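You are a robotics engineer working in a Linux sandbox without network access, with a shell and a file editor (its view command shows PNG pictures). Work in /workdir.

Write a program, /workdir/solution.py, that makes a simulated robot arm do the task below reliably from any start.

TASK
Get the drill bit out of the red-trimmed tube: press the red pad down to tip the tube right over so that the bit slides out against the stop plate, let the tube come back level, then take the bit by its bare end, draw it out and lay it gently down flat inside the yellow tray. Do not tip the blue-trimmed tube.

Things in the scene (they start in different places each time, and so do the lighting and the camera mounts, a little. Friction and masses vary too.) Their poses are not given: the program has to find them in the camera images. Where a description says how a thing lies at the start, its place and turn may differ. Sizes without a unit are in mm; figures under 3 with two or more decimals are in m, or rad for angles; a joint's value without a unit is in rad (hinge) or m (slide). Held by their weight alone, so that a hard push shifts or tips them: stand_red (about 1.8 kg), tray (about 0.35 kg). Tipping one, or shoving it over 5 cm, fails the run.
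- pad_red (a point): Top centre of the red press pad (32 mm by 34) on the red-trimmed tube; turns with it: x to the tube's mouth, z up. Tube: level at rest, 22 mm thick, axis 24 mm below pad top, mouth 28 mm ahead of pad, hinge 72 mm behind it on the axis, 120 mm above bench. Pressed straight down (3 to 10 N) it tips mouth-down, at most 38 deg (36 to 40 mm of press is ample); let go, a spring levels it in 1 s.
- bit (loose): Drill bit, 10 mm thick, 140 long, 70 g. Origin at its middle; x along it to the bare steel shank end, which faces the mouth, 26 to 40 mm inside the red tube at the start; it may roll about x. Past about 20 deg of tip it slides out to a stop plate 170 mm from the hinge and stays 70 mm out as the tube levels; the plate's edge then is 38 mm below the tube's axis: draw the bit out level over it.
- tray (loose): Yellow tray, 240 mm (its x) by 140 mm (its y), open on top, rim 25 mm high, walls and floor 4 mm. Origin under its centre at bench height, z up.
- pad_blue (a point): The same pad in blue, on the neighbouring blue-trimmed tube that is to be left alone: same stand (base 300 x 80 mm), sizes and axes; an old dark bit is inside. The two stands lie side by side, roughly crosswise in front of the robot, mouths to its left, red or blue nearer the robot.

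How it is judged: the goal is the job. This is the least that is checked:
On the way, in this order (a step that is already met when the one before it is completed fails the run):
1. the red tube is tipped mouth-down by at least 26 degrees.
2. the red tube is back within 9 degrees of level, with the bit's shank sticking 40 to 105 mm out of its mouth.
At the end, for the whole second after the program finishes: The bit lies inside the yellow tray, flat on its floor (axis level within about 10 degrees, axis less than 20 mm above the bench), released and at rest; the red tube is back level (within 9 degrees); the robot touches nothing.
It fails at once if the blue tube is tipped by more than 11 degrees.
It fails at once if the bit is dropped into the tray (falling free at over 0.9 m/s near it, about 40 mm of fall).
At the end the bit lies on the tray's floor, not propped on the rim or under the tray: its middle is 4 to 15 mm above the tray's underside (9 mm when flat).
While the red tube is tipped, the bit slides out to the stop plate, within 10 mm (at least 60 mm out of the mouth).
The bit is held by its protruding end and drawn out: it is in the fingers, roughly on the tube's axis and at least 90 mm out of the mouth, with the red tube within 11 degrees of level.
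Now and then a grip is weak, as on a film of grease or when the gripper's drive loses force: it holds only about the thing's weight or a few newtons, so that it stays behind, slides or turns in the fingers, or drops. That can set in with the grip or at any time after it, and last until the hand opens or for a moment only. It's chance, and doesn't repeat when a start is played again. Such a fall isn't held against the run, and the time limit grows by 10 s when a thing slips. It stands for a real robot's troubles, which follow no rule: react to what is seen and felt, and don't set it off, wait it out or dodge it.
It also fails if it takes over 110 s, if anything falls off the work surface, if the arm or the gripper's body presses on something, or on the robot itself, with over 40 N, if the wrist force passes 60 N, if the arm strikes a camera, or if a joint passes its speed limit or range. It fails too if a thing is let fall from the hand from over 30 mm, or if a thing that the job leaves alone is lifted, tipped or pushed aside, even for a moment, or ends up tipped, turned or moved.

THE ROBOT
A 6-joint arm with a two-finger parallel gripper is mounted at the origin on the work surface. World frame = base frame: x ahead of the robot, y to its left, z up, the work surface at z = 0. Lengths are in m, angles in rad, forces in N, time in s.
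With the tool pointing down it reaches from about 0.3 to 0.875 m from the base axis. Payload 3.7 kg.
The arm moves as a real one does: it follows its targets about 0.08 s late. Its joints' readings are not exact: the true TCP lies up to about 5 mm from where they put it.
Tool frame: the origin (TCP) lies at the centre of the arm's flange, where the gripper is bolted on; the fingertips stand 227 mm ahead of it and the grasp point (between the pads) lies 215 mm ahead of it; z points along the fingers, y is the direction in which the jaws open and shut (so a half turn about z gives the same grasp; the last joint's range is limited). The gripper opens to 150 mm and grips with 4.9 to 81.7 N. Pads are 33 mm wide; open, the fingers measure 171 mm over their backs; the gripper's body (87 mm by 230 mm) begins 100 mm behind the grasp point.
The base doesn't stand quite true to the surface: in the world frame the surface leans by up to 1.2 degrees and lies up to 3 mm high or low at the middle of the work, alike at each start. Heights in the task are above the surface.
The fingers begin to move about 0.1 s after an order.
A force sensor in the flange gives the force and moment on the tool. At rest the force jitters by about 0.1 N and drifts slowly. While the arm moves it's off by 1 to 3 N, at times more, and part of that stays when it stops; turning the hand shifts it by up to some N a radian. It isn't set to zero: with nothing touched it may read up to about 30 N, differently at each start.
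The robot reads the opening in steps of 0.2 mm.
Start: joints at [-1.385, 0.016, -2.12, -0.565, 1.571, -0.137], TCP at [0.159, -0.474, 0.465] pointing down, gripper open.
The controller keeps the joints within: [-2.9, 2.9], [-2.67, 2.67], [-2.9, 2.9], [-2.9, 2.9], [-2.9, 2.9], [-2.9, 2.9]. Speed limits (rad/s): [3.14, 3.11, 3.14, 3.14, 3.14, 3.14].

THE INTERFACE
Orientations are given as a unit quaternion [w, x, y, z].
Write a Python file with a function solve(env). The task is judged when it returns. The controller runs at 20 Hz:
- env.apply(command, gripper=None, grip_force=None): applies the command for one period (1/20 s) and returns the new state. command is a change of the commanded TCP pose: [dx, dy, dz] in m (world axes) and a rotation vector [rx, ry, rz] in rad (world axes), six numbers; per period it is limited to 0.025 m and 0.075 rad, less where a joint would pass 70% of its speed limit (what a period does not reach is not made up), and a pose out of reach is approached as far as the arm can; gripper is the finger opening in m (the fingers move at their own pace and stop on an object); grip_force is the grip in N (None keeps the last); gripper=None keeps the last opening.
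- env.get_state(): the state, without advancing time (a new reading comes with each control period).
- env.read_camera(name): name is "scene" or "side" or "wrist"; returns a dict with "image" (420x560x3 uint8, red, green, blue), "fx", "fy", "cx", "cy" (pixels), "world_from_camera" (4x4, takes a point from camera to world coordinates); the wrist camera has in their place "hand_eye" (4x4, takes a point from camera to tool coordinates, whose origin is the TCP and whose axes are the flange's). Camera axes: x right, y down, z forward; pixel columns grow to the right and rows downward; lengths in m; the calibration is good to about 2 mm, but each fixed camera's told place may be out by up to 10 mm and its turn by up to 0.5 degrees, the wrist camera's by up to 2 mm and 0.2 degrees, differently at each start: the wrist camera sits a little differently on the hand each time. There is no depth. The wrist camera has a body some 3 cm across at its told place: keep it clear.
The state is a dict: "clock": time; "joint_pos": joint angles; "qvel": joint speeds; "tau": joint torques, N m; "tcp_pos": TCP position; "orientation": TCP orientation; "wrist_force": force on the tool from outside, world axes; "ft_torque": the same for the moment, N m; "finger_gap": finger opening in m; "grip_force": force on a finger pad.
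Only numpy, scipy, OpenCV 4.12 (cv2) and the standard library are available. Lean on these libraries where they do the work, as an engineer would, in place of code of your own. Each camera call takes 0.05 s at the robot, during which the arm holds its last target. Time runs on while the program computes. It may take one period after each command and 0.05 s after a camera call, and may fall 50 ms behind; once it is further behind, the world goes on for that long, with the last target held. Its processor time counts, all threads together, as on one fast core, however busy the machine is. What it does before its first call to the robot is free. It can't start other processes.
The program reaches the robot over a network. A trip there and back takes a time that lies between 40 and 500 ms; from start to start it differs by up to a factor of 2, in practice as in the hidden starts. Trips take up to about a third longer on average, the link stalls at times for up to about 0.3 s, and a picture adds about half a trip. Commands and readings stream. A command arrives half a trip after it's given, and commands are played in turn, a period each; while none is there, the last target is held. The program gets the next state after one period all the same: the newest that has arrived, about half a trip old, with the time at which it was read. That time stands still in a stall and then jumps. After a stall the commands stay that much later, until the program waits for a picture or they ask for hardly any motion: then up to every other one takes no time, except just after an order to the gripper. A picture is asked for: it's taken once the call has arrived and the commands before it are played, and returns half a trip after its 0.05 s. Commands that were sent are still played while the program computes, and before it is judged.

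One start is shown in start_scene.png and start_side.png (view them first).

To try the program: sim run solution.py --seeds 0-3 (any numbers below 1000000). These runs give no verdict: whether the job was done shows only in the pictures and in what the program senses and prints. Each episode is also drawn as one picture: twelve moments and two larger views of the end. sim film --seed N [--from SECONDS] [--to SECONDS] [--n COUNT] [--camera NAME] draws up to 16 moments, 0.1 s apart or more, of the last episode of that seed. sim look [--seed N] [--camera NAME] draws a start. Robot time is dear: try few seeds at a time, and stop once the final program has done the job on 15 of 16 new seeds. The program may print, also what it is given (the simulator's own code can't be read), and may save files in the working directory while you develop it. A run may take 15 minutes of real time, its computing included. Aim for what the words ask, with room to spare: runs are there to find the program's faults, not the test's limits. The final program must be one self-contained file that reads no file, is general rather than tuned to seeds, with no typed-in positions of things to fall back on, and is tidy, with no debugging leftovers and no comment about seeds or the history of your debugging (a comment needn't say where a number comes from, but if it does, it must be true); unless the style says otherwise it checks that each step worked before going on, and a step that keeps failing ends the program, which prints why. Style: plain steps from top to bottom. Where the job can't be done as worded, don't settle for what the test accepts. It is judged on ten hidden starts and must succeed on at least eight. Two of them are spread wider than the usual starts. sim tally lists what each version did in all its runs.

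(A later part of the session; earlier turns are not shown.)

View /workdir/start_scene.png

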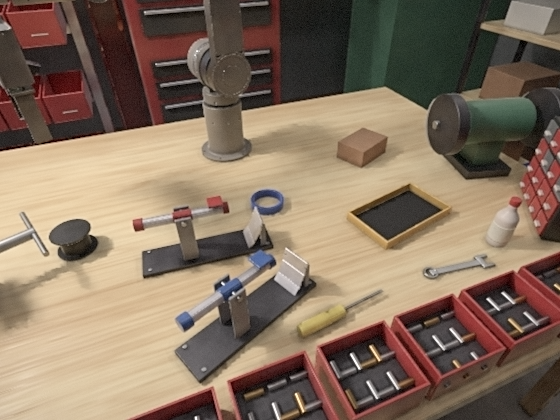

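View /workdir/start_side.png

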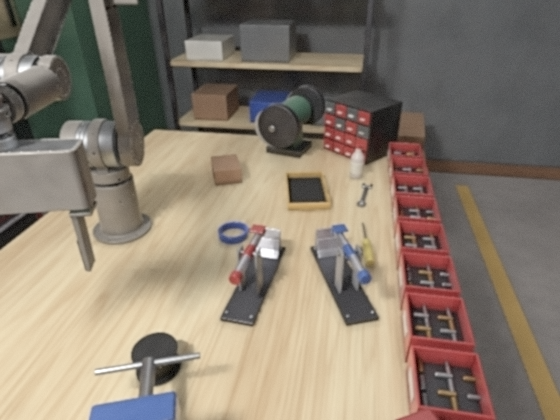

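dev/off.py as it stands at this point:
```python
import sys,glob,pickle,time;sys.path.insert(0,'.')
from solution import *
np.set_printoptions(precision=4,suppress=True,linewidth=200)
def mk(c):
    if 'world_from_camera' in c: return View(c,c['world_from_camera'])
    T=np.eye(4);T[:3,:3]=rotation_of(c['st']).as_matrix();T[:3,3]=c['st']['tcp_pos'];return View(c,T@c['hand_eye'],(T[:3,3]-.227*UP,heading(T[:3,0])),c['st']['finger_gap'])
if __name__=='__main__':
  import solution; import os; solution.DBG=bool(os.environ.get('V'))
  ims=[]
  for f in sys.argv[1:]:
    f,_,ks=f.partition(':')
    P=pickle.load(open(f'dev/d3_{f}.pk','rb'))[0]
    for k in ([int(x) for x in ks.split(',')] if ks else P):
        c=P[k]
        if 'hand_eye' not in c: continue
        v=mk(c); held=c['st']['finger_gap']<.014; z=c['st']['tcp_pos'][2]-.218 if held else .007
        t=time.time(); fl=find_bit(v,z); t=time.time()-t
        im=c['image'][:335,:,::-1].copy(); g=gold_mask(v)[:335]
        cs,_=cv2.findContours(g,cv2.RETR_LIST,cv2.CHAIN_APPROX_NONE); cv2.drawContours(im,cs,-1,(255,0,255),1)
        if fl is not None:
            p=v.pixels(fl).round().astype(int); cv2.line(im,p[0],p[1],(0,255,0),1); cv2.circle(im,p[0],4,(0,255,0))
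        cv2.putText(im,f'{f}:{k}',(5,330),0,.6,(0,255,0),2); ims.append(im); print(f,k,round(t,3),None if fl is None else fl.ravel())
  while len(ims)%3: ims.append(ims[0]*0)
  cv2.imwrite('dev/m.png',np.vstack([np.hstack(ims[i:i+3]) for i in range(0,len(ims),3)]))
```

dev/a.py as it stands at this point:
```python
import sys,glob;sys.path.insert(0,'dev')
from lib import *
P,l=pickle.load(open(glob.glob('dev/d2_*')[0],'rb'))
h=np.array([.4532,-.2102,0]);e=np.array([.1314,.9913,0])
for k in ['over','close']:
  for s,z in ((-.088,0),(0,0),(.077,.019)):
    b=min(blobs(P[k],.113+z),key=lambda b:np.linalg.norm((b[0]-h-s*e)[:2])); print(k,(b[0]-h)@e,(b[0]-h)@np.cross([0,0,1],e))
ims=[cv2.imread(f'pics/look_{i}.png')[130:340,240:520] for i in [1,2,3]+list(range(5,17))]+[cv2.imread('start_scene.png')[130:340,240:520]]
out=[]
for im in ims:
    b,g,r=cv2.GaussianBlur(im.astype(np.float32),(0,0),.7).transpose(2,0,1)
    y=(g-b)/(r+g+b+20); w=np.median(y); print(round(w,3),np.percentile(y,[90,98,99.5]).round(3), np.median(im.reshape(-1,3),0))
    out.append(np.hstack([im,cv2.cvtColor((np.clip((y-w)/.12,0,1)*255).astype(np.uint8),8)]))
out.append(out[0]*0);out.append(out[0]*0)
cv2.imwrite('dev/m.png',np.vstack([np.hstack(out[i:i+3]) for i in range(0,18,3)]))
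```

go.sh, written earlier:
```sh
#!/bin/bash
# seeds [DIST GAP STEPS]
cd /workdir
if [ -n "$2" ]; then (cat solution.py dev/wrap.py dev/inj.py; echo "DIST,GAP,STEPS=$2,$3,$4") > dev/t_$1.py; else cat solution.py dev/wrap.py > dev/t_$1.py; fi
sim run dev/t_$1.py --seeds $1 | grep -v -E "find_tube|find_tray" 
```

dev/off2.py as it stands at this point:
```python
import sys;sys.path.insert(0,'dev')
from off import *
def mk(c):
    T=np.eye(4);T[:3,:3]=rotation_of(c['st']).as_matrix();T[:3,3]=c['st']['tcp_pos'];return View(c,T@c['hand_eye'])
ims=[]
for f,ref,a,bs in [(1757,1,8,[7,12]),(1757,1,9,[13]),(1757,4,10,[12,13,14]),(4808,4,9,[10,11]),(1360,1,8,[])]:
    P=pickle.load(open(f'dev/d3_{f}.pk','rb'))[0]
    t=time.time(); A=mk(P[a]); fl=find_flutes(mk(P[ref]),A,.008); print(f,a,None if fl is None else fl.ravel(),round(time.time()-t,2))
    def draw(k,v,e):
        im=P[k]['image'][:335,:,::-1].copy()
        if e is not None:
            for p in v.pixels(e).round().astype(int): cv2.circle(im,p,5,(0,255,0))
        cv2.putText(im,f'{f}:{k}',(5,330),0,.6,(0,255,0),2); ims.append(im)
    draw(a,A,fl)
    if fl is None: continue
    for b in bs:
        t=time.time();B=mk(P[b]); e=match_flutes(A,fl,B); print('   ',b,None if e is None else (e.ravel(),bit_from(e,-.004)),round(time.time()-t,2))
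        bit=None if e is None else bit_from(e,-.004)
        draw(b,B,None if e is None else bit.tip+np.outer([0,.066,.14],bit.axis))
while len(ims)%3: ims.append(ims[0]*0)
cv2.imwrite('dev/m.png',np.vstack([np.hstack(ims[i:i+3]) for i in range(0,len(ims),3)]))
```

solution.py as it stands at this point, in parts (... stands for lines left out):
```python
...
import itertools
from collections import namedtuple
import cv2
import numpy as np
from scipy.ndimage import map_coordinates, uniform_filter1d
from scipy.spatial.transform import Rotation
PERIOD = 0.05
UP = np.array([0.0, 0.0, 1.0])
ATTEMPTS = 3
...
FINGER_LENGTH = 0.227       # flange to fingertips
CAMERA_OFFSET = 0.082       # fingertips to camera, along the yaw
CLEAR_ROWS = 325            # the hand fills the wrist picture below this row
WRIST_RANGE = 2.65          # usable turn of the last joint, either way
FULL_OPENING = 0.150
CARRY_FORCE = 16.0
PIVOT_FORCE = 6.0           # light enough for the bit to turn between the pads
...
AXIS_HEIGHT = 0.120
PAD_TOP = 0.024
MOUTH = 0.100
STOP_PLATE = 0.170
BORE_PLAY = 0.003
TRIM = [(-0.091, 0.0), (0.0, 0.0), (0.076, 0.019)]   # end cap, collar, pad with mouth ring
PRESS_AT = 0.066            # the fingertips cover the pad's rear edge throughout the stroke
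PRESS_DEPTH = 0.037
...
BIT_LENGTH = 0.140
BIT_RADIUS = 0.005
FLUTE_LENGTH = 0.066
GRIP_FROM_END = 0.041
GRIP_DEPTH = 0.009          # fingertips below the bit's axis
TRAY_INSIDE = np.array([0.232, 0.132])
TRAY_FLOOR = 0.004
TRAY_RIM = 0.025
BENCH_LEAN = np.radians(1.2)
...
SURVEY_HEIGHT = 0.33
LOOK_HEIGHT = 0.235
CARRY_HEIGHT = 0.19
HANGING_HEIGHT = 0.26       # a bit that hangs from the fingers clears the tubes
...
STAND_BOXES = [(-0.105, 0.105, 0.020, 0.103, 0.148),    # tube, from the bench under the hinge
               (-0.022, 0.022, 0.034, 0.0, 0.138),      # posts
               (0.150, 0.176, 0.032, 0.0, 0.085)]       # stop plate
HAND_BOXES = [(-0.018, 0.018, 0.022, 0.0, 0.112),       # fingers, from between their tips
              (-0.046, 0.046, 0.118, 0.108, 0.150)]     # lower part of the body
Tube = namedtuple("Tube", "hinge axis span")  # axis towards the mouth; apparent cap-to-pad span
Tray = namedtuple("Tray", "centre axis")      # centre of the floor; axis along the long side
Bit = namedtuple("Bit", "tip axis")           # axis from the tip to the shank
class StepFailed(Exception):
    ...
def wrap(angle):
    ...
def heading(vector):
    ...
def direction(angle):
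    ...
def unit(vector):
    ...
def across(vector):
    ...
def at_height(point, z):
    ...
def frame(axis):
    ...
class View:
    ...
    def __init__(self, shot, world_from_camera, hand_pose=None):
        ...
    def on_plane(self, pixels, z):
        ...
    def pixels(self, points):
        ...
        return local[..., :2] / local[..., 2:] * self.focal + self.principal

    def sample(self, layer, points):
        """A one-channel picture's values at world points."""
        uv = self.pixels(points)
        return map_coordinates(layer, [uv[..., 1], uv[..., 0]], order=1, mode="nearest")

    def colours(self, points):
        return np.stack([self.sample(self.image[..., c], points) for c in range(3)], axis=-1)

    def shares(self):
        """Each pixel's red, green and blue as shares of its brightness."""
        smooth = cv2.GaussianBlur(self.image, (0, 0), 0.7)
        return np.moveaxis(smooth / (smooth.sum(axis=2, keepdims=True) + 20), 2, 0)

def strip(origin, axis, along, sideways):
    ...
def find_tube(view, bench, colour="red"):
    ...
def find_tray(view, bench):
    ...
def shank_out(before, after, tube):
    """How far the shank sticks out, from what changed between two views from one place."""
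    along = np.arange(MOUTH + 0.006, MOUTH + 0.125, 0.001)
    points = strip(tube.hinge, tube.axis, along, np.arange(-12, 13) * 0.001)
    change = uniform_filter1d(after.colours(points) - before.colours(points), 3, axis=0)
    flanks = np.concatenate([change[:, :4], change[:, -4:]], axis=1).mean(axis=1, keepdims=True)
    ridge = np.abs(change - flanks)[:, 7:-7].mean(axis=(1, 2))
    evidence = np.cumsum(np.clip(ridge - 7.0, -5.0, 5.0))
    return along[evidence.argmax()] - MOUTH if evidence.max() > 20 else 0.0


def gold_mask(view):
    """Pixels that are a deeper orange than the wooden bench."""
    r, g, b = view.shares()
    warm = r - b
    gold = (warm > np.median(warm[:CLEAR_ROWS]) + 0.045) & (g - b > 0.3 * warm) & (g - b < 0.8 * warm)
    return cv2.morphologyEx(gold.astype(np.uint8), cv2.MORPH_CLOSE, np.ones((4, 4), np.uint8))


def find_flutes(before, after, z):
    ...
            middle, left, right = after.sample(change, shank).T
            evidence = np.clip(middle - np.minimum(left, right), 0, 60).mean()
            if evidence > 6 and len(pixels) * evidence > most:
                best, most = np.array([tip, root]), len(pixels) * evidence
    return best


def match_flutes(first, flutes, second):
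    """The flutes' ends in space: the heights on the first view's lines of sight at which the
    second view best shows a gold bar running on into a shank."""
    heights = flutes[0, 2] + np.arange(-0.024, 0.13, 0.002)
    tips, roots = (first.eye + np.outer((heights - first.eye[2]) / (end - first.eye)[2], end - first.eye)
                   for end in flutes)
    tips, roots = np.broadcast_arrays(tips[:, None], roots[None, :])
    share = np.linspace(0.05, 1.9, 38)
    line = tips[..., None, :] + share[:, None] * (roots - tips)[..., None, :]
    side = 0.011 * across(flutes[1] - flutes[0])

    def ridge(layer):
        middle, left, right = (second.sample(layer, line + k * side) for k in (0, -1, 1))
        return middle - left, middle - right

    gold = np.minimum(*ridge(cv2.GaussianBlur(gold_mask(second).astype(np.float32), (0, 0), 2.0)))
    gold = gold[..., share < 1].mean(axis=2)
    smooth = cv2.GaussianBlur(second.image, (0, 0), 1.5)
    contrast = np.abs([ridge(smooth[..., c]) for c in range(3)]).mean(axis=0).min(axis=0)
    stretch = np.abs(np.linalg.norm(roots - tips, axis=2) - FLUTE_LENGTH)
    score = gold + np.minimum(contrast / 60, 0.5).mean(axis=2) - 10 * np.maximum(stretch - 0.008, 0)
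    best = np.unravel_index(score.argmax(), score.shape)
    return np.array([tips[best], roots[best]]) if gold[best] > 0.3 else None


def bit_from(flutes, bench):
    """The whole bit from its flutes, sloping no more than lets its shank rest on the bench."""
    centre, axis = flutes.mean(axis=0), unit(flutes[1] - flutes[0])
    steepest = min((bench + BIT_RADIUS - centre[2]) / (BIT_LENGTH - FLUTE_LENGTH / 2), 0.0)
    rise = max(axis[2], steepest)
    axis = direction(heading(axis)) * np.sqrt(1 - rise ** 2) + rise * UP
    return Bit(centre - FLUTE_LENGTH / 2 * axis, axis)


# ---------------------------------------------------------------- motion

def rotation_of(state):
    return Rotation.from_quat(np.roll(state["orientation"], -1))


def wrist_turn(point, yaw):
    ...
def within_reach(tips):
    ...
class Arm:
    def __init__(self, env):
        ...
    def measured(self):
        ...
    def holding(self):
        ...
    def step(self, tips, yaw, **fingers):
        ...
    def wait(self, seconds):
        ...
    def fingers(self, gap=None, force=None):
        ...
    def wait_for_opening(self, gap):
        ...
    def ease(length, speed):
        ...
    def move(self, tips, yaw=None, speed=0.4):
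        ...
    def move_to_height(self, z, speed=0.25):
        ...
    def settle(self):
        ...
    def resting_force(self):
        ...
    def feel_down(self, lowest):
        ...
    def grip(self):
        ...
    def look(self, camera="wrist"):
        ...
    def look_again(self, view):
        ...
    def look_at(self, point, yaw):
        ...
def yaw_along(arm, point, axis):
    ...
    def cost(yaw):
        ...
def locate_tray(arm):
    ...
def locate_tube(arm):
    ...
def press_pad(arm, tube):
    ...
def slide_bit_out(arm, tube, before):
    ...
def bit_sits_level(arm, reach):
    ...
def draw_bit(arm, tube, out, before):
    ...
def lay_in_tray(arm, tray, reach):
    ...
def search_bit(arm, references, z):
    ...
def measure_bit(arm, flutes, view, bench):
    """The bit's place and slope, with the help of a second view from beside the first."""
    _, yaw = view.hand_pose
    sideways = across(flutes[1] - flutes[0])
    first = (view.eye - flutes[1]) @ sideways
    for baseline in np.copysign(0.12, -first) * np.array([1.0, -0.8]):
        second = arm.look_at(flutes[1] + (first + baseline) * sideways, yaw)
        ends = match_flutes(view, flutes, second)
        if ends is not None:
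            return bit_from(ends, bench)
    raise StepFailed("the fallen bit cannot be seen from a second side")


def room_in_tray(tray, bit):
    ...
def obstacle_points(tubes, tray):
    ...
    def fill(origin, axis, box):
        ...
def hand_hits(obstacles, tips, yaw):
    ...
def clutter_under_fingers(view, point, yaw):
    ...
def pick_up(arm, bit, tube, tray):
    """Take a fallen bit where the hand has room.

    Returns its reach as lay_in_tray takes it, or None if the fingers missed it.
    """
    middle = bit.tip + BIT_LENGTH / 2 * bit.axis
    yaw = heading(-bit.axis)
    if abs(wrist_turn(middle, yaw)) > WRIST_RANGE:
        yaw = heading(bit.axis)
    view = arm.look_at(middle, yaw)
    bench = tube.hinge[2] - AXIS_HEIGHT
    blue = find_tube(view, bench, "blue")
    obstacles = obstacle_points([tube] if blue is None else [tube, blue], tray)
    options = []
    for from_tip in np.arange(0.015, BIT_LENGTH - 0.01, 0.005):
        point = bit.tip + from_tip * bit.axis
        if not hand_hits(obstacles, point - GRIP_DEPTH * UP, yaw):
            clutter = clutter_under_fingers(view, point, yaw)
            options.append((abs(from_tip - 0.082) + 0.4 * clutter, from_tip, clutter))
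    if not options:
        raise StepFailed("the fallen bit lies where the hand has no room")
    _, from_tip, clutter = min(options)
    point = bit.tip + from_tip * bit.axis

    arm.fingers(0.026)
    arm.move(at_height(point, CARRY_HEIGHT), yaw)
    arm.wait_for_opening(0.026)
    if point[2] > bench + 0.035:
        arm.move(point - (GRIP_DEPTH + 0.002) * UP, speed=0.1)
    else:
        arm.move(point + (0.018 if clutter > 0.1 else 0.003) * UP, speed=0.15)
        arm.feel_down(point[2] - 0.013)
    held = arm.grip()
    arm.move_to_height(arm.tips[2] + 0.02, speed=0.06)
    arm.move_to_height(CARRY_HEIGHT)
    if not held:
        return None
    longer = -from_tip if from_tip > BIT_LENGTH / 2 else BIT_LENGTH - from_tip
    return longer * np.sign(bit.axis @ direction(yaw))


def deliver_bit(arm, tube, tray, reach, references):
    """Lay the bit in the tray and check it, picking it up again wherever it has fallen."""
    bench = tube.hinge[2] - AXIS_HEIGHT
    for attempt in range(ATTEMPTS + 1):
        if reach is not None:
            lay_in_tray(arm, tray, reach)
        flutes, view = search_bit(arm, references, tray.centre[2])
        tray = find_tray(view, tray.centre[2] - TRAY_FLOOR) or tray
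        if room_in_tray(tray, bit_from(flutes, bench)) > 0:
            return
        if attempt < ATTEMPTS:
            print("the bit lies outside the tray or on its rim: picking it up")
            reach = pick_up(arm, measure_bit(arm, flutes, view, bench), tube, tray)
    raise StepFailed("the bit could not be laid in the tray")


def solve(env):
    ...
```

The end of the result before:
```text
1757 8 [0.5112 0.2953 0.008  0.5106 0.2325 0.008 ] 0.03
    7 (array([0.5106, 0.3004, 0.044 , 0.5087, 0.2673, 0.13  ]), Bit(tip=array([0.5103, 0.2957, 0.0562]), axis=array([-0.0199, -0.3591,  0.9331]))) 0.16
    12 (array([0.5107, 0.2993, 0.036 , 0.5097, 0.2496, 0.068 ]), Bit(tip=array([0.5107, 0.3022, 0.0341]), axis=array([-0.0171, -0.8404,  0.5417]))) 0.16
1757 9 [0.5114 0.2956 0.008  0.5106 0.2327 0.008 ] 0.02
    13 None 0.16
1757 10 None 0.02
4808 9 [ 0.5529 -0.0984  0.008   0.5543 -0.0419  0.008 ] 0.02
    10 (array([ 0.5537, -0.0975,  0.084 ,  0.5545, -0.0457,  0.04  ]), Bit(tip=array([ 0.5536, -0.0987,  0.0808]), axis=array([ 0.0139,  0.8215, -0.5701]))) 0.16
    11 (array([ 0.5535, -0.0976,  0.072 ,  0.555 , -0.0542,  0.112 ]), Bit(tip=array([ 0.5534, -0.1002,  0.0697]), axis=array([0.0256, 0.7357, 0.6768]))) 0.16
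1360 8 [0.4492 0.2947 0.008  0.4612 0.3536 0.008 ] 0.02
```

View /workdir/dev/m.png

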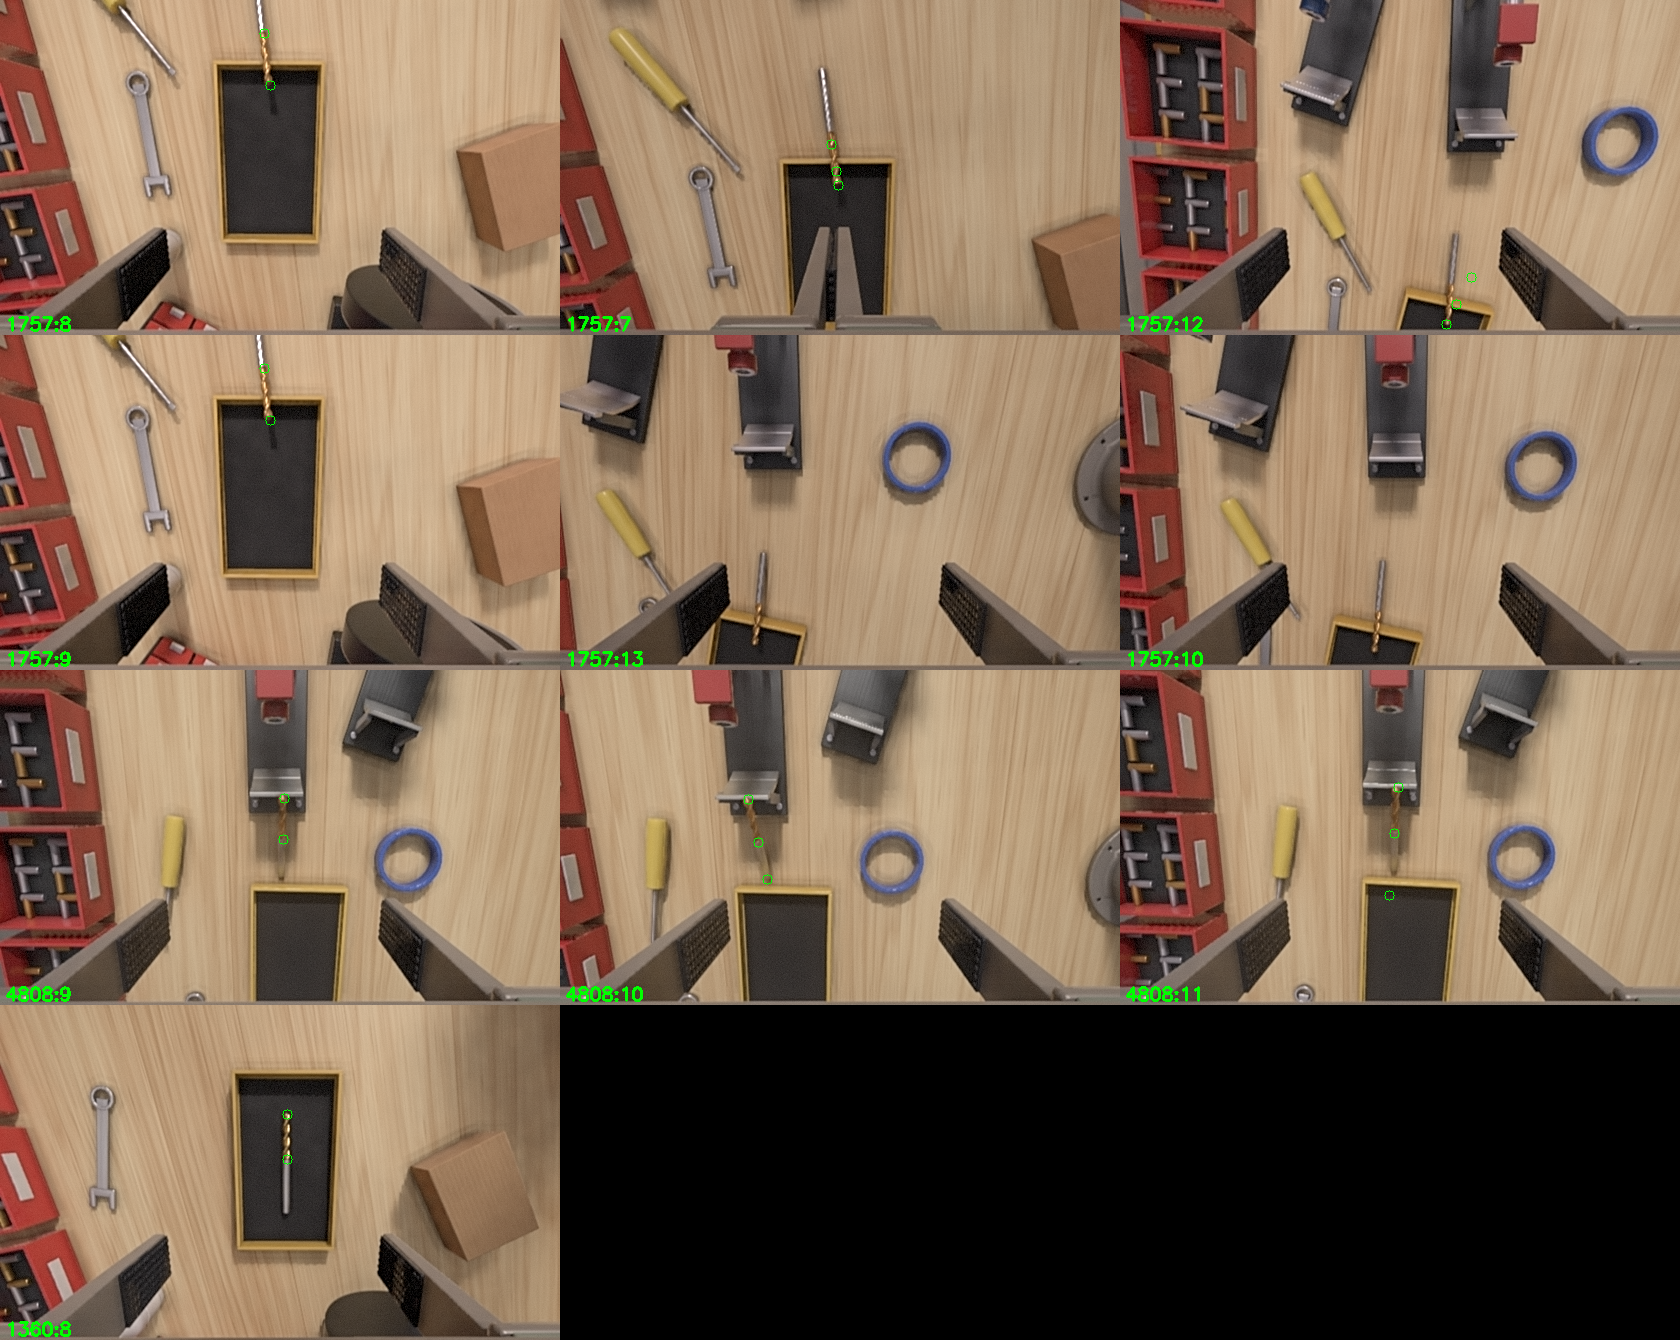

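```bash
cd /workdir; python3 - <<'E'
s=open('solution.py').read()
a=s.index('def match_flutes'); b=s.index('def bit_from')
s=s[:a]+'''def match_flutes(first, flutes, second):
    """The flutes' ends in space, or None.

    They lie on the first view's lines of sight, at the heights for which the second view
    best shows a thin bar that starts out gold.
    """
    pixels = first.pixels(flutes)
    ladder = np.array([first.on_plane(pixels, flutes[0, 2] + rise)
                       for rise in np.arange(-0.024, 0.12, 0.002)])
    tips, roots = np.broadcast_arrays(ladder[:, None, 0], ladder[None, :, 1])
    share = np.linspace(0.05, 1.9, 38)
    line = tips[..., None, :] + share[:, None] * (roots - tips)[..., None, :]
    side = 0.011 * across(flutes[1] - flutes[0])

    smooth = cv2.GaussianBlur(second.image, (0, 0), 1.5)
    middle, left, right = (second.sample_colours(smooth, line + k * side) for k in (0, -1, 1))
    contrast = np.minimum(abs(middle - left).mean(axis=3), abs(middle - right).mean(axis=3))
    bar = np.sqrt(np.minimum(contrast / 40, 1)).mean(axis=2)
    gold = cv2.GaussianBlur(gold_mask(second).astype(np.float32), (0, 0), 2.0)
    gold = second.sample(gold, line[..., share < 1, :]).mean(axis=2)
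    stretch = np.abs(np.linalg.norm(roots - tips, axis=2) - FLUTE_LENGTH)
    score = gold + 1.5 * bar - 10 * np.maximum(stretch - 0.01, 0)
    best = np.unravel_index(score.argmax(), score.shape)
    print('      gold',gold[best],'bar',bar[best])
    return np.array([tips[best], roots[best]]) if gold[best] > 0.5 and bar[best] > 0.45 else None


'''+s[b:]
s=s.replace('''    def colours(self, points):
        return np.stack([self.sample(self.image[..., c], points) for c in range(3)], axis=-1)
''','''    def sample_colours(self, image, points):
        return np.stack([self.sample(image[..., c], points) for c in range(3)], axis=-1)
''').replace('''    change = uniform_filter1d(after.colours(points) - before.colours(points), 3, axis=0)
''','''    change = uniform_filter1d(after.sample_colours(after.image - before.image, points), 3, axis=0)
''')
open('solution.py','w').write(s)
E
sed -i 's/\[7,12\]/[12,14]/; s/\[10,11\]/[10]/' dev/off2.py; python3 dev/off2.py
```

```text
1757 8 [0.5112 0.2953 0.008  0.5106 0.2325 0.008 ] 0.03
      gold 0.97489727 bar 0.7412179
    12 (array([0.5106, 0.3001, 0.042 , 0.51  , 0.2428, 0.044 ]), Bit(tip=array([0.5106, 0.3044, 0.0418]), axis=array([-0.0094, -0.9993,  0.0349]))) 0.12
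      gold 0.7919609 bar 0.95643353
    14 (array([0.5107, 0.2993, 0.036 , 0.5106, 0.2331, 0.01  ]), Bit(tip=array([0.5107, 0.2985, 0.0298]), axis=array([-0.0017, -0.9786, -0.2056]))) 0.12
1757 9 [0.5114 0.2956 0.008  0.5106 0.2327 0.008 ] 0.03
      gold 0.95293 bar 0.7430198
    13 (array([0.5109, 0.2995, 0.036 , 0.5102, 0.2412, 0.038 ]), Bit(tip=array([0.5109, 0.3033, 0.0359]), axis=array([-0.0122, -0.9993,  0.0343]))) 0.12
1757 10 None 0.02
4808 9 [ 0.5529 -0.0984  0.008   0.5543 -0.0419  0.008 ] 0.02
      gold 0.93619317 bar 0.5361422
    10 (array([ 0.5536, -0.0976,  0.076 ,  0.5546, -0.0471,  0.052 ]), Bit(tip=array([ 0.5535, -0.1021,  0.0782]), axis=array([ 0.0187,  0.9031, -0.429 ]))) 0.13
1360 8 [0.4492 0.2947 0.008  0.4612 0.3536 0.008 ] 0.02
```

```bash
cd /workdir; cat > dev/a.py <<'E'
import sys;sys.path.insert(0,'dev')
from off import *
def mk(c):
    T=np.eye(4);T[:3,:3]=rotation_of(c['st']).as_matrix();T[:3,3]=c['st']['tcp_pos'];return View(c,T@c['hand_eye'])
P=pickle.load(open(f'dev/d3_1757.pk','rb'))[0]
A=mk(P[8]); fl=find_flutes(mk(P[1]),A,.008); px=A.pixels(fl)
e=np.array([A.on_plane(px[0],.036)[0],A.on_plane(px[1],.021)[0]]); pts=e[0]+np.outer([0,1,2.1],e[1]-e[0])
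ims=[]
for k in (8,7,10,12,13,14):
    v=mk(P[k]); print(k,v.eye); q=v.pixels(pts); c=q[1].round().astype(int)
    im=cv2.warpAffine(P[k]['image'][...,::-1],np.array([[5,0,140-5*c[0]],[0,5,350-5*c[1]]],float),(280,700),flags=cv2.INTER_CUBIC)
    for p in q: cv2.circle(im,((p-c)*5+[140,350]).astype(int),5,(0,255,0))
    ims.append(im)
cv2.imwrite('dev/m.png',np.hstack(ims))
E
python3 dev/a.py
```

View /workdir/dev/m.png

```text
8 [0.5039 0.3565 0.443 ]
7 [0.4998 0.2382 0.3976]
10 [0.4984 0.0291 0.443 ]
12 [0.6088 0.0264 0.4432]
13 [0.4091 0.0311 0.4426]
14 [0.6787 0.0248 0.4431]
```

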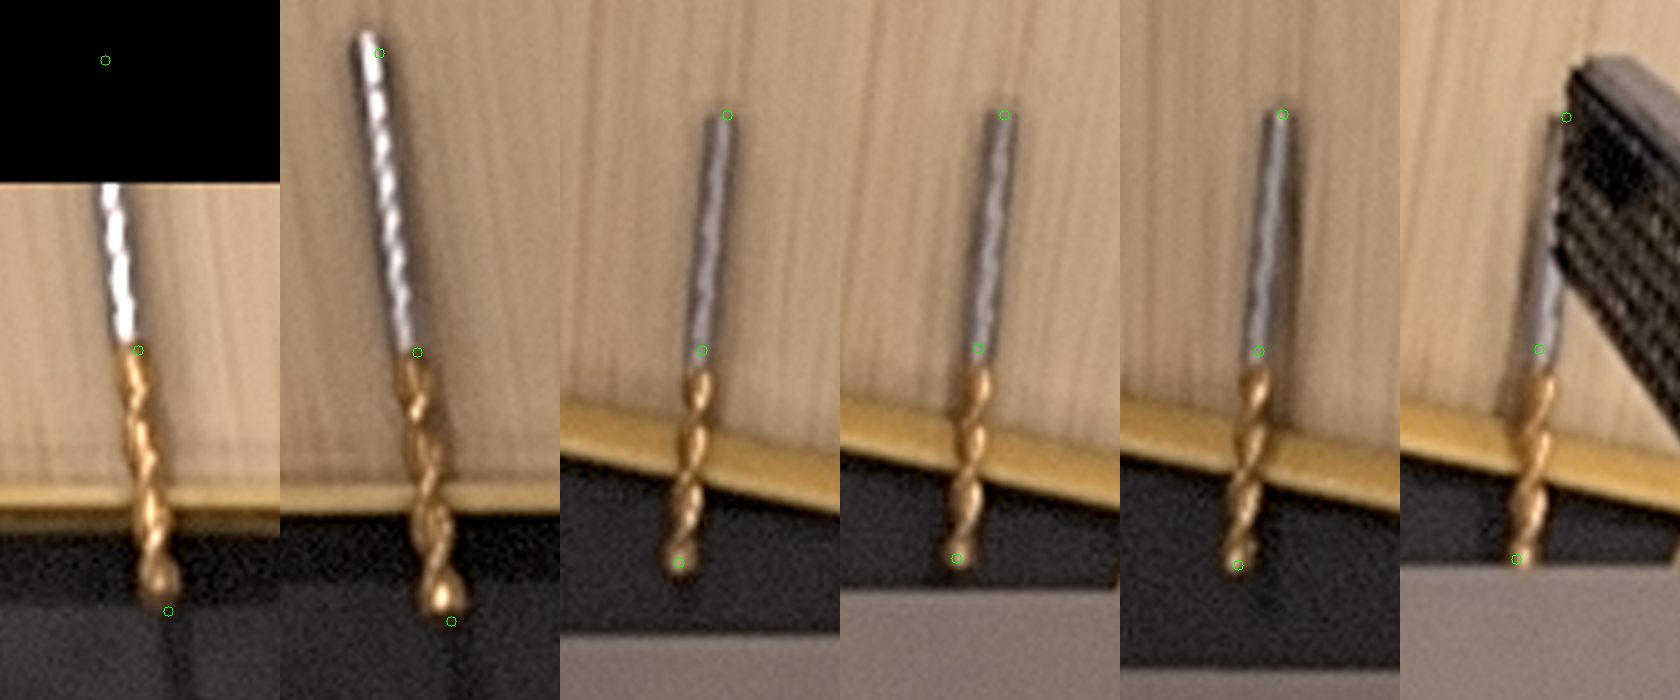

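```bash
cd /workdir; sed -i 's/np.ones((4, 4), np.uint8))/np.ones((5, 5)))/' solution.py; sed -i "s/^    print('      gold'.*/&; np.set_printoptions(precision=2); print(bar[24:34:2,12:36:2],gold[24:34:2,12:36:2],stretch[24:34:2,12:36:2]*1000,sep='\\\\n'); np.set_printoptions(precision=4)/" solution.py; python3 dev/off2.py | head -60
```

```text
1757 8 [0.5122 0.2939 0.008  0.5117 0.2312 0.008 ] 0.03
      gold 0.8724773 bar 0.8265026
[[0.78 0.81 0.8  0.73 0.68 0.61 0.58 0.59 0.64 0.68 0.66 0.64]
 [0.77 0.83 0.8  0.77 0.69 0.63 0.56 0.61 0.65 0.71 0.7  0.67]
 [0.75 0.81 0.83 0.77 0.71 0.63 0.59 0.59 0.66 0.71 0.72 0.68]
 [0.75 0.79 0.8  0.79 0.71 0.64 0.59 0.6  0.64 0.72 0.73 0.69]
 [0.72 0.75 0.79 0.75 0.71 0.63 0.6  0.58 0.62 0.69 0.73 0.69]]
[[0.77 0.81 0.85 0.89 0.93 0.96 0.97 0.97 0.97 0.97 0.98 0.98]
 [0.79 0.83 0.86 0.9  0.94 0.97 0.98 0.98 0.98 0.98 0.98 0.98]
 [0.8  0.84 0.87 0.91 0.95 0.97 0.98 0.98 0.98 0.98 0.98 0.98]
 [0.8  0.84 0.87 0.91 0.94 0.96 0.97 0.97 0.97 0.96 0.96 0.96]
 [0.8  0.83 0.86 0.9  0.93 0.94 0.95 0.94 0.93 0.93 0.92 0.91]]
[[ 4.38  2.02  0.17  2.16  3.93  5.47  6.75  7.76  8.49  8.93  9.06  8.89]
 [ 6.37  3.84  1.46  0.73  2.72  4.5   6.04  7.33  8.34  9.06  9.49  9.61]
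 [ 8.53  5.84  3.3   0.91  1.29  3.29  5.07  6.62  7.9   8.91  9.63 10.05]
 [10.84  8.01  5.31  2.76  0.36  1.85  3.86  5.64  7.19  8.48  9.49 10.21]
 [13.29 10.33  7.49  4.78  2.22  0.19  2.4   4.42  6.22  7.77  9.06 10.06]]
    12 (array([0.5116, 0.2985, 0.04  , 0.5116, 0.2335, 0.016 ]), Bit(tip=array([0.5116, 0.298 , 0.0363]), axis=array([ 0.0006, -0.9676, -0.2523]))) 0.13
      gold 0.82861567 bar 0.9519504
[[0.88 0.88 0.85 0.8  0.64 0.59 0.65 0.65 0.59 0.6  0.63 0.61]
 [0.87 0.93 0.92 0.84 0.73 0.63 0.69 0.66 0.64 0.64 0.64 0.65]
 [0.9  0.93 0.92 0.85 0.74 0.7  0.68 0.68 0.66 0.65 0.63 0.66]
 [0.86 0.92 0.9  0.83 0.77 0.73 0.68 0.67 0.67 0.65 0.64 0.64]
 [0.83 0.86 0.86 0.81 0.76 0.77 0.69 0.66 0.65 0.64 0.62 0.6 ]]
[[0.77 0.81 0.84 0.88 0.92 0.95 0.96 0.96 0.96 0.96 0.96 0.97]
 [0.79 0.82 0.86 0.9  0.93 0.96 0.97 0.97 0.97 0.96 0.97 0.98]
 [0.8  0.83 0.86 0.9  0.93 0.95 0.96 0.96 0.96 0.95 0.95 0.95]
 [0.79 0.82 0.85 0.88 0.91 0.93 0.93 0.93 0.92 0.91 0.9  0.89]
 [0.77 0.79 0.82 0.85 0.87 0.89 0.89 0.88 0.86 0.85 0.83 0.81]]
[[ 4.38  2.02  0.17  2.16  3.93  5.47  6.75  7.76  8.49  8.93  9.06  8.89]
 [ 6.37  3.84  1.46  0.73  2.72  4.5   6.04  7.33  8.34  9.06  9.49  9.61]
 [ 8.53  5.84  3.3   0.91  1.29  3.29  5.07  6.62  7.9   8.91  9.63 10.05]
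 [10.84  8.01  5.31  2.76  0.36  1.85  3.86  5.64  7.19  8.48  9.49 10.21]
 [13.29 10.33  7.49  4.78  2.22  0.19  2.4   4.42  6.22  7.77  9.06 10.06]]
    14 (array([0.5116, 0.2983, 0.038 , 0.5117, 0.2324, 0.012 ]), Bit(tip=array([0.5116, 0.2975, 0.0324]), axis=array([ 0.0011, -0.9745, -0.2243]))) 0.12
1757 9 [0.5127 0.2942 0.008  0.5118 0.2314 0.008 ] 0.03
      gold 0.97609943 bar 0.74058086
[[0.68 0.67 0.64 0.64 0.68 0.71 0.74 0.72 0.67 0.64 0.57 0.52]
 [0.69 0.67 0.66 0.65 0.67 0.72 0.73 0.73 0.7  0.65 0.58 0.52]
 [0.69 0.7  0.67 0.66 0.68 0.7  0.74 0.73 0.7  0.67 0.59 0.51]
 [0.7  0.7  0.68 0.67 0.66 0.69 0.71 0.73 0.71 0.65 0.59 0.49]
 [0.68 0.69 0.68 0.66 0.66 0.66 0.68 0.69 0.68 0.63 0.56 0.46]]
[[0.82 0.85 0.89 0.93 0.96 0.97 0.98 0.98 0.98 0.98 0.98 0.98]
 [0.83 0.86 0.89 0.92 0.95 0.97 0.97 0.97 0.97 0.97 0.96 0.95]
 [0.82 0.85 0.88 0.91 0.94 0.95 0.95 0.95 0.95 0.94 0.93 0.92]
 [0.8  0.83 0.86 0.89 0.91 0.92 0.92 0.91 0.9  0.89 0.87 0.85]
 [0.77 0.8  0.82 0.85 0.87 0.87 0.87 0.86 0.84 0.83 0.8  0.77]]
[[ 4.48  2.12  0.06  2.05  3.82  5.35  6.64  7.65  8.38  8.81  8.95  8.78]
 [ 6.47  3.94  1.57  0.62  2.61  4.39  5.93  7.21  8.23  8.95  9.38  9.5 ]
 [ 8.63  5.94  3.4   1.02  1.18  3.18  4.96  6.51  7.79  8.8   9.52  9.94]
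 [10.93  8.11  5.41  2.86  0.47  1.74  3.75  5.54  7.08  8.37  9.38 10.1 ]
 [13.38 10.42  7.59  4.88  2.31  0.08  2.3   4.32  6.11  7.66  8.95  9.96]]
    13 (array([0.5122, 0.2976, 0.032 , 0.5114, 0.2377, 0.03  ]), Bit(tip=array([0.5122, 0.3006, 0.0321]), axis=array([-0.0138, -0.9993, -0.0333]))) 0.12
1757 10 None 0.02
4808 9 [ 0.5543 -0.0997  0.008   0.5557 -0.0433  0.008 ] 0.02
      gold 0.9494259 bar 0.534608
[[0.29 0.26 0.27 0.28 0.33 0.35 0.35 0.35 0.33 0.3  0.32 0.34]
 [0.31 0.25 0.28 0.27 0.32 0.35 0.36 0.36 0.36 0.33 0.32 0.34]
 [0.33 0.27 0.27 0.27 0.31 0.35 0.36 0.36 0.38 0.35 0.32 0.34]
 [0.34 0.3  0.28 0.28 0.31 0.35 0.36 0.37 0.39 0.37 0.34 0.34]
```

```bash
cd /workdir; python3 - <<'E'
import re
s=open('solution.py').read()
s=re.sub(r"    print\('      gold'.*\n","",s)
s=s.replace('def match_flutes(first, flutes, second):','def match_flutes(first, flutes, second, bench):').replace('''    best shows a thin bar that starts out gold.
''','''    best shows a thin bar that starts out gold, has the right length and rests near the bench.
''')
s=s.replace('''    score = gold + 1.5 * bar - 10 * np.maximum(stretch - 0.01, 0)
''','''    shank_end = tips + (roots - tips) * BIT_LENGTH / FLUTE_LENGTH
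    hover = np.abs(np.minimum(tips, shank_end)[..., 2] - bench - 0.01)
    score = gold + 1.5 * bar - 12 * (np.maximum(stretch - 0.01, 0) + np.maximum(hover - 0.008, 0))
''')
a=s.index('def bit_from'); b=s.index('# ---------------------------------------------------------------- motion')
s=s[:a]+'''def bit_from(flutes):
    axis = unit(flutes[1] - flutes[0])
    return Bit(flutes.mean(axis=0) - FLUTE_LENGTH / 2 * axis, axis)


'''+s[b:]
s=s.replace('bit_from(ends, bench)','bit_from(ends)').replace('bit_from(flutes, bench)','bit_from(flutes)').replace('match_flutes(view, flutes, second)','match_flutes(view, flutes, second, bench)')
s=s.replace('arm.feel_down(point[2] - 0.013)','arm.feel_down(point[2] - 0.015)').replace('point - (GRIP_DEPTH + 0.002) * UP','point - 0.013 * UP')
open('solution.py','w').write(s)
E
sed -i 's/match_flutes(A,fl,B)/match_flutes(A,fl,B,-.005)/; s/bit_from(e,-.004)/bit_from(e)/g' dev/off2.py; python3 dev/off2.py
dev/go.sh 41 0.13 0.00993 16;  dev/go.sh 42 0.02 0.00988 50; dev/go.sh 43 0.12 0.02 8
```

```text
1757 8 [0.5122 0.2939 0.008  0.5117 0.2312 0.008 ] 0.03
    12 (array([0.5116, 0.2983, 0.038 , 0.5116, 0.2341, 0.018 ]), Bit(tip=array([0.5116, 0.2977, 0.0378]), axis=array([-0.0006, -0.9547, -0.2977]))) 0.12
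    14 (array([0.5116, 0.298 , 0.036 , 0.5116, 0.2341, 0.018 ]), Bit(tip=array([0.5116, 0.2978, 0.036 ]), axis=array([-0.0011, -0.9625, -0.2713]))) 0.11
1757 9 [0.5127 0.2942 0.008  0.5118 0.2314 0.008 ] 0.03
    13 (array([0.5121, 0.2985, 0.038 , 0.5114, 0.2365, 0.026 ]), Bit(tip=array([0.5121, 0.2999, 0.0383]), axis=array([-0.01  , -0.9817, -0.1902]))) 0.13
1757 10 None 0.03
4808 9 [ 0.5543 -0.0997  0.008   0.5557 -0.0433  0.008 ] 0.03
    10 (array([ 0.5547, -0.0987,  0.076 ,  0.5559, -0.0476,  0.046 ]), Bit(tip=array([ 0.5547, -0.1016,  0.0777]), axis=array([ 0.0193,  0.862 , -0.5065]))) 0.13
1360 8 [0.4504 0.2932 0.008  0.462  0.3521 0.008 ] 0.02
seed 41: ran (68.75 s, 0.49 s of it while the program computed)
  peaks (forces smoothed over 0.04 s; joint_speed as a share of its limit): {'wrist_N': 11.81, 'joint_speed': 0.36}
  printed:
    tag 1757
      [23.1 pic5] shank_out 0.07100000000000006
    the tube is level again with the shank 71 mm out
      [29.0 pic6] bit_sits_level True
      INJECT 30.0667
      [31.9 pic7] bit_sits_level False
      [34.7 pic8] find_flutes [[0.5061 0.2211 0.0103]  [0.5146 0.2875 0.0103]]
      [35.8 pic9] find_flutes [[0.5064 0.2212 0.0103]  [0.5142 0.2876 0.0103]]
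      [35.8 pic9] room_in_tray -0.05144637053584476
    the bit lies outside the tray or on its rim: picking it up
      [37.7 pic10] match_flutes [[0.5062 0.2306 0.0403]  [0.5138 0.2902 0.0263]]
      [37.7 pic10] measure_bit Bit(tip=([0.5059, 0.2285, 0.0408]), axis=([ 0.1236,  0.966 , -0.2269]))
      [52.4 pic11] pick_up 0.08000000000000002
      [53.7 pic12] bit_sits_level True
      [66.1 pic13] find_flutes [[0.5141 0.3229 0.0103]  [0.5216 0.382  0.0103]]
      [67.2 pic14] find_flutes [[0.5141 0.3229 0.0103]  [0.5216 0.382  0.0103]]
      [67.2 pic14] room_in_tray 0.04454192663077006
    done: the bit lies in the tray
seed 41 drawn, picture: /workdir/pics/film_22_41.png
1 run
seed 42: ran (47.84 s, 0.05 s of it while the program computed)
  peaks (forces smoothed over 0.04 s; joint_speed as a share of its limit): {'wrist_N': 18.4, 'joint_speed': 0.36}
  printed:
    tag 4044
      [22.4 pic5] shank_out 0.07100000000000006
    the tube is level again with the shank 71 mm out
      INJECT 26.6667
      [28.6 pic6] bit_sits_level True
      [31.6 pic7] bit_sits_level False
      [45.2 pic8] find_flutes [[0.5444 0.1976 0.0082]  [0.5347 0.2582 0.0082]]
      [46.3 pic9] find_flutes [[0.5444 0.1976 0.0082]  [0.5347 0.2582 0.0082]]
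      [46.3 pic9] room_in_tray 0.03017881374196575
    done: the bit lies in the tray
seed 42 drawn, picture: /workdir/pics/film_23_42.png
1 run
seed 43: ran (68.23 s, 0.62 s of it while the program computed)
  peaks (forces smoothed over 0.04 s; joint_speed as a share of its limit): {'wrist_N': 27.14, 'joint_speed': 0.36}
  printed:
    tag 2628
      [24.1 pic6] shank_out 0.06900000000000006
    the tube is level again with the shank 69 mm out
      [30.2 pic7] bit_sits_level True
      INJECT 31.1833
      [33.2 pic8] bit_sits_level False
      [36.2 pic9] find_flutes [[ 0.4781 -0.1484  0.0073]  [ 0.4753 -0.0875  0.0073]]
      [37.4 pic10] find_flutes [[ 0.4781 -0.1471  0.0073]  [ 0.4751 -0.0862  0.0073]]
      [37.4 pic10] room_in_tray -0.19125309809594543
    the bit lies outside the tray or on its rim: picking it up
      [39.5 pic11] match_flutes [[ 0.4787 -0.1457 -0.0027]  [ 0.4757 -0.0828 -0.0047]]
      [39.5 pic11] measure_bit Bit(tip=([ 0.4788, -0.1472, -0.0027]), axis=([-0.0471,  0.9984, -0.0318]))
      [50.5 pic12] pick_up 0.08000000000000002
      [52.4 pic13] bit_sits_level True
      [65.6 pic14] find_flutes [[0.4839 0.0924 0.0073]  [0.4836 0.1484 0.0073]]
      [66.6 pic15] find_flutes [[0.4839 0.0924 0.0073]  [0.4836 0.1484 0.0073]]
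      [66.6 pic15] room_in_tray 0.04597366135049011
    done: the bit lies in the tray
seed 43 drawn, picture: /workdir/pics/film_24_43.png
1 run
```

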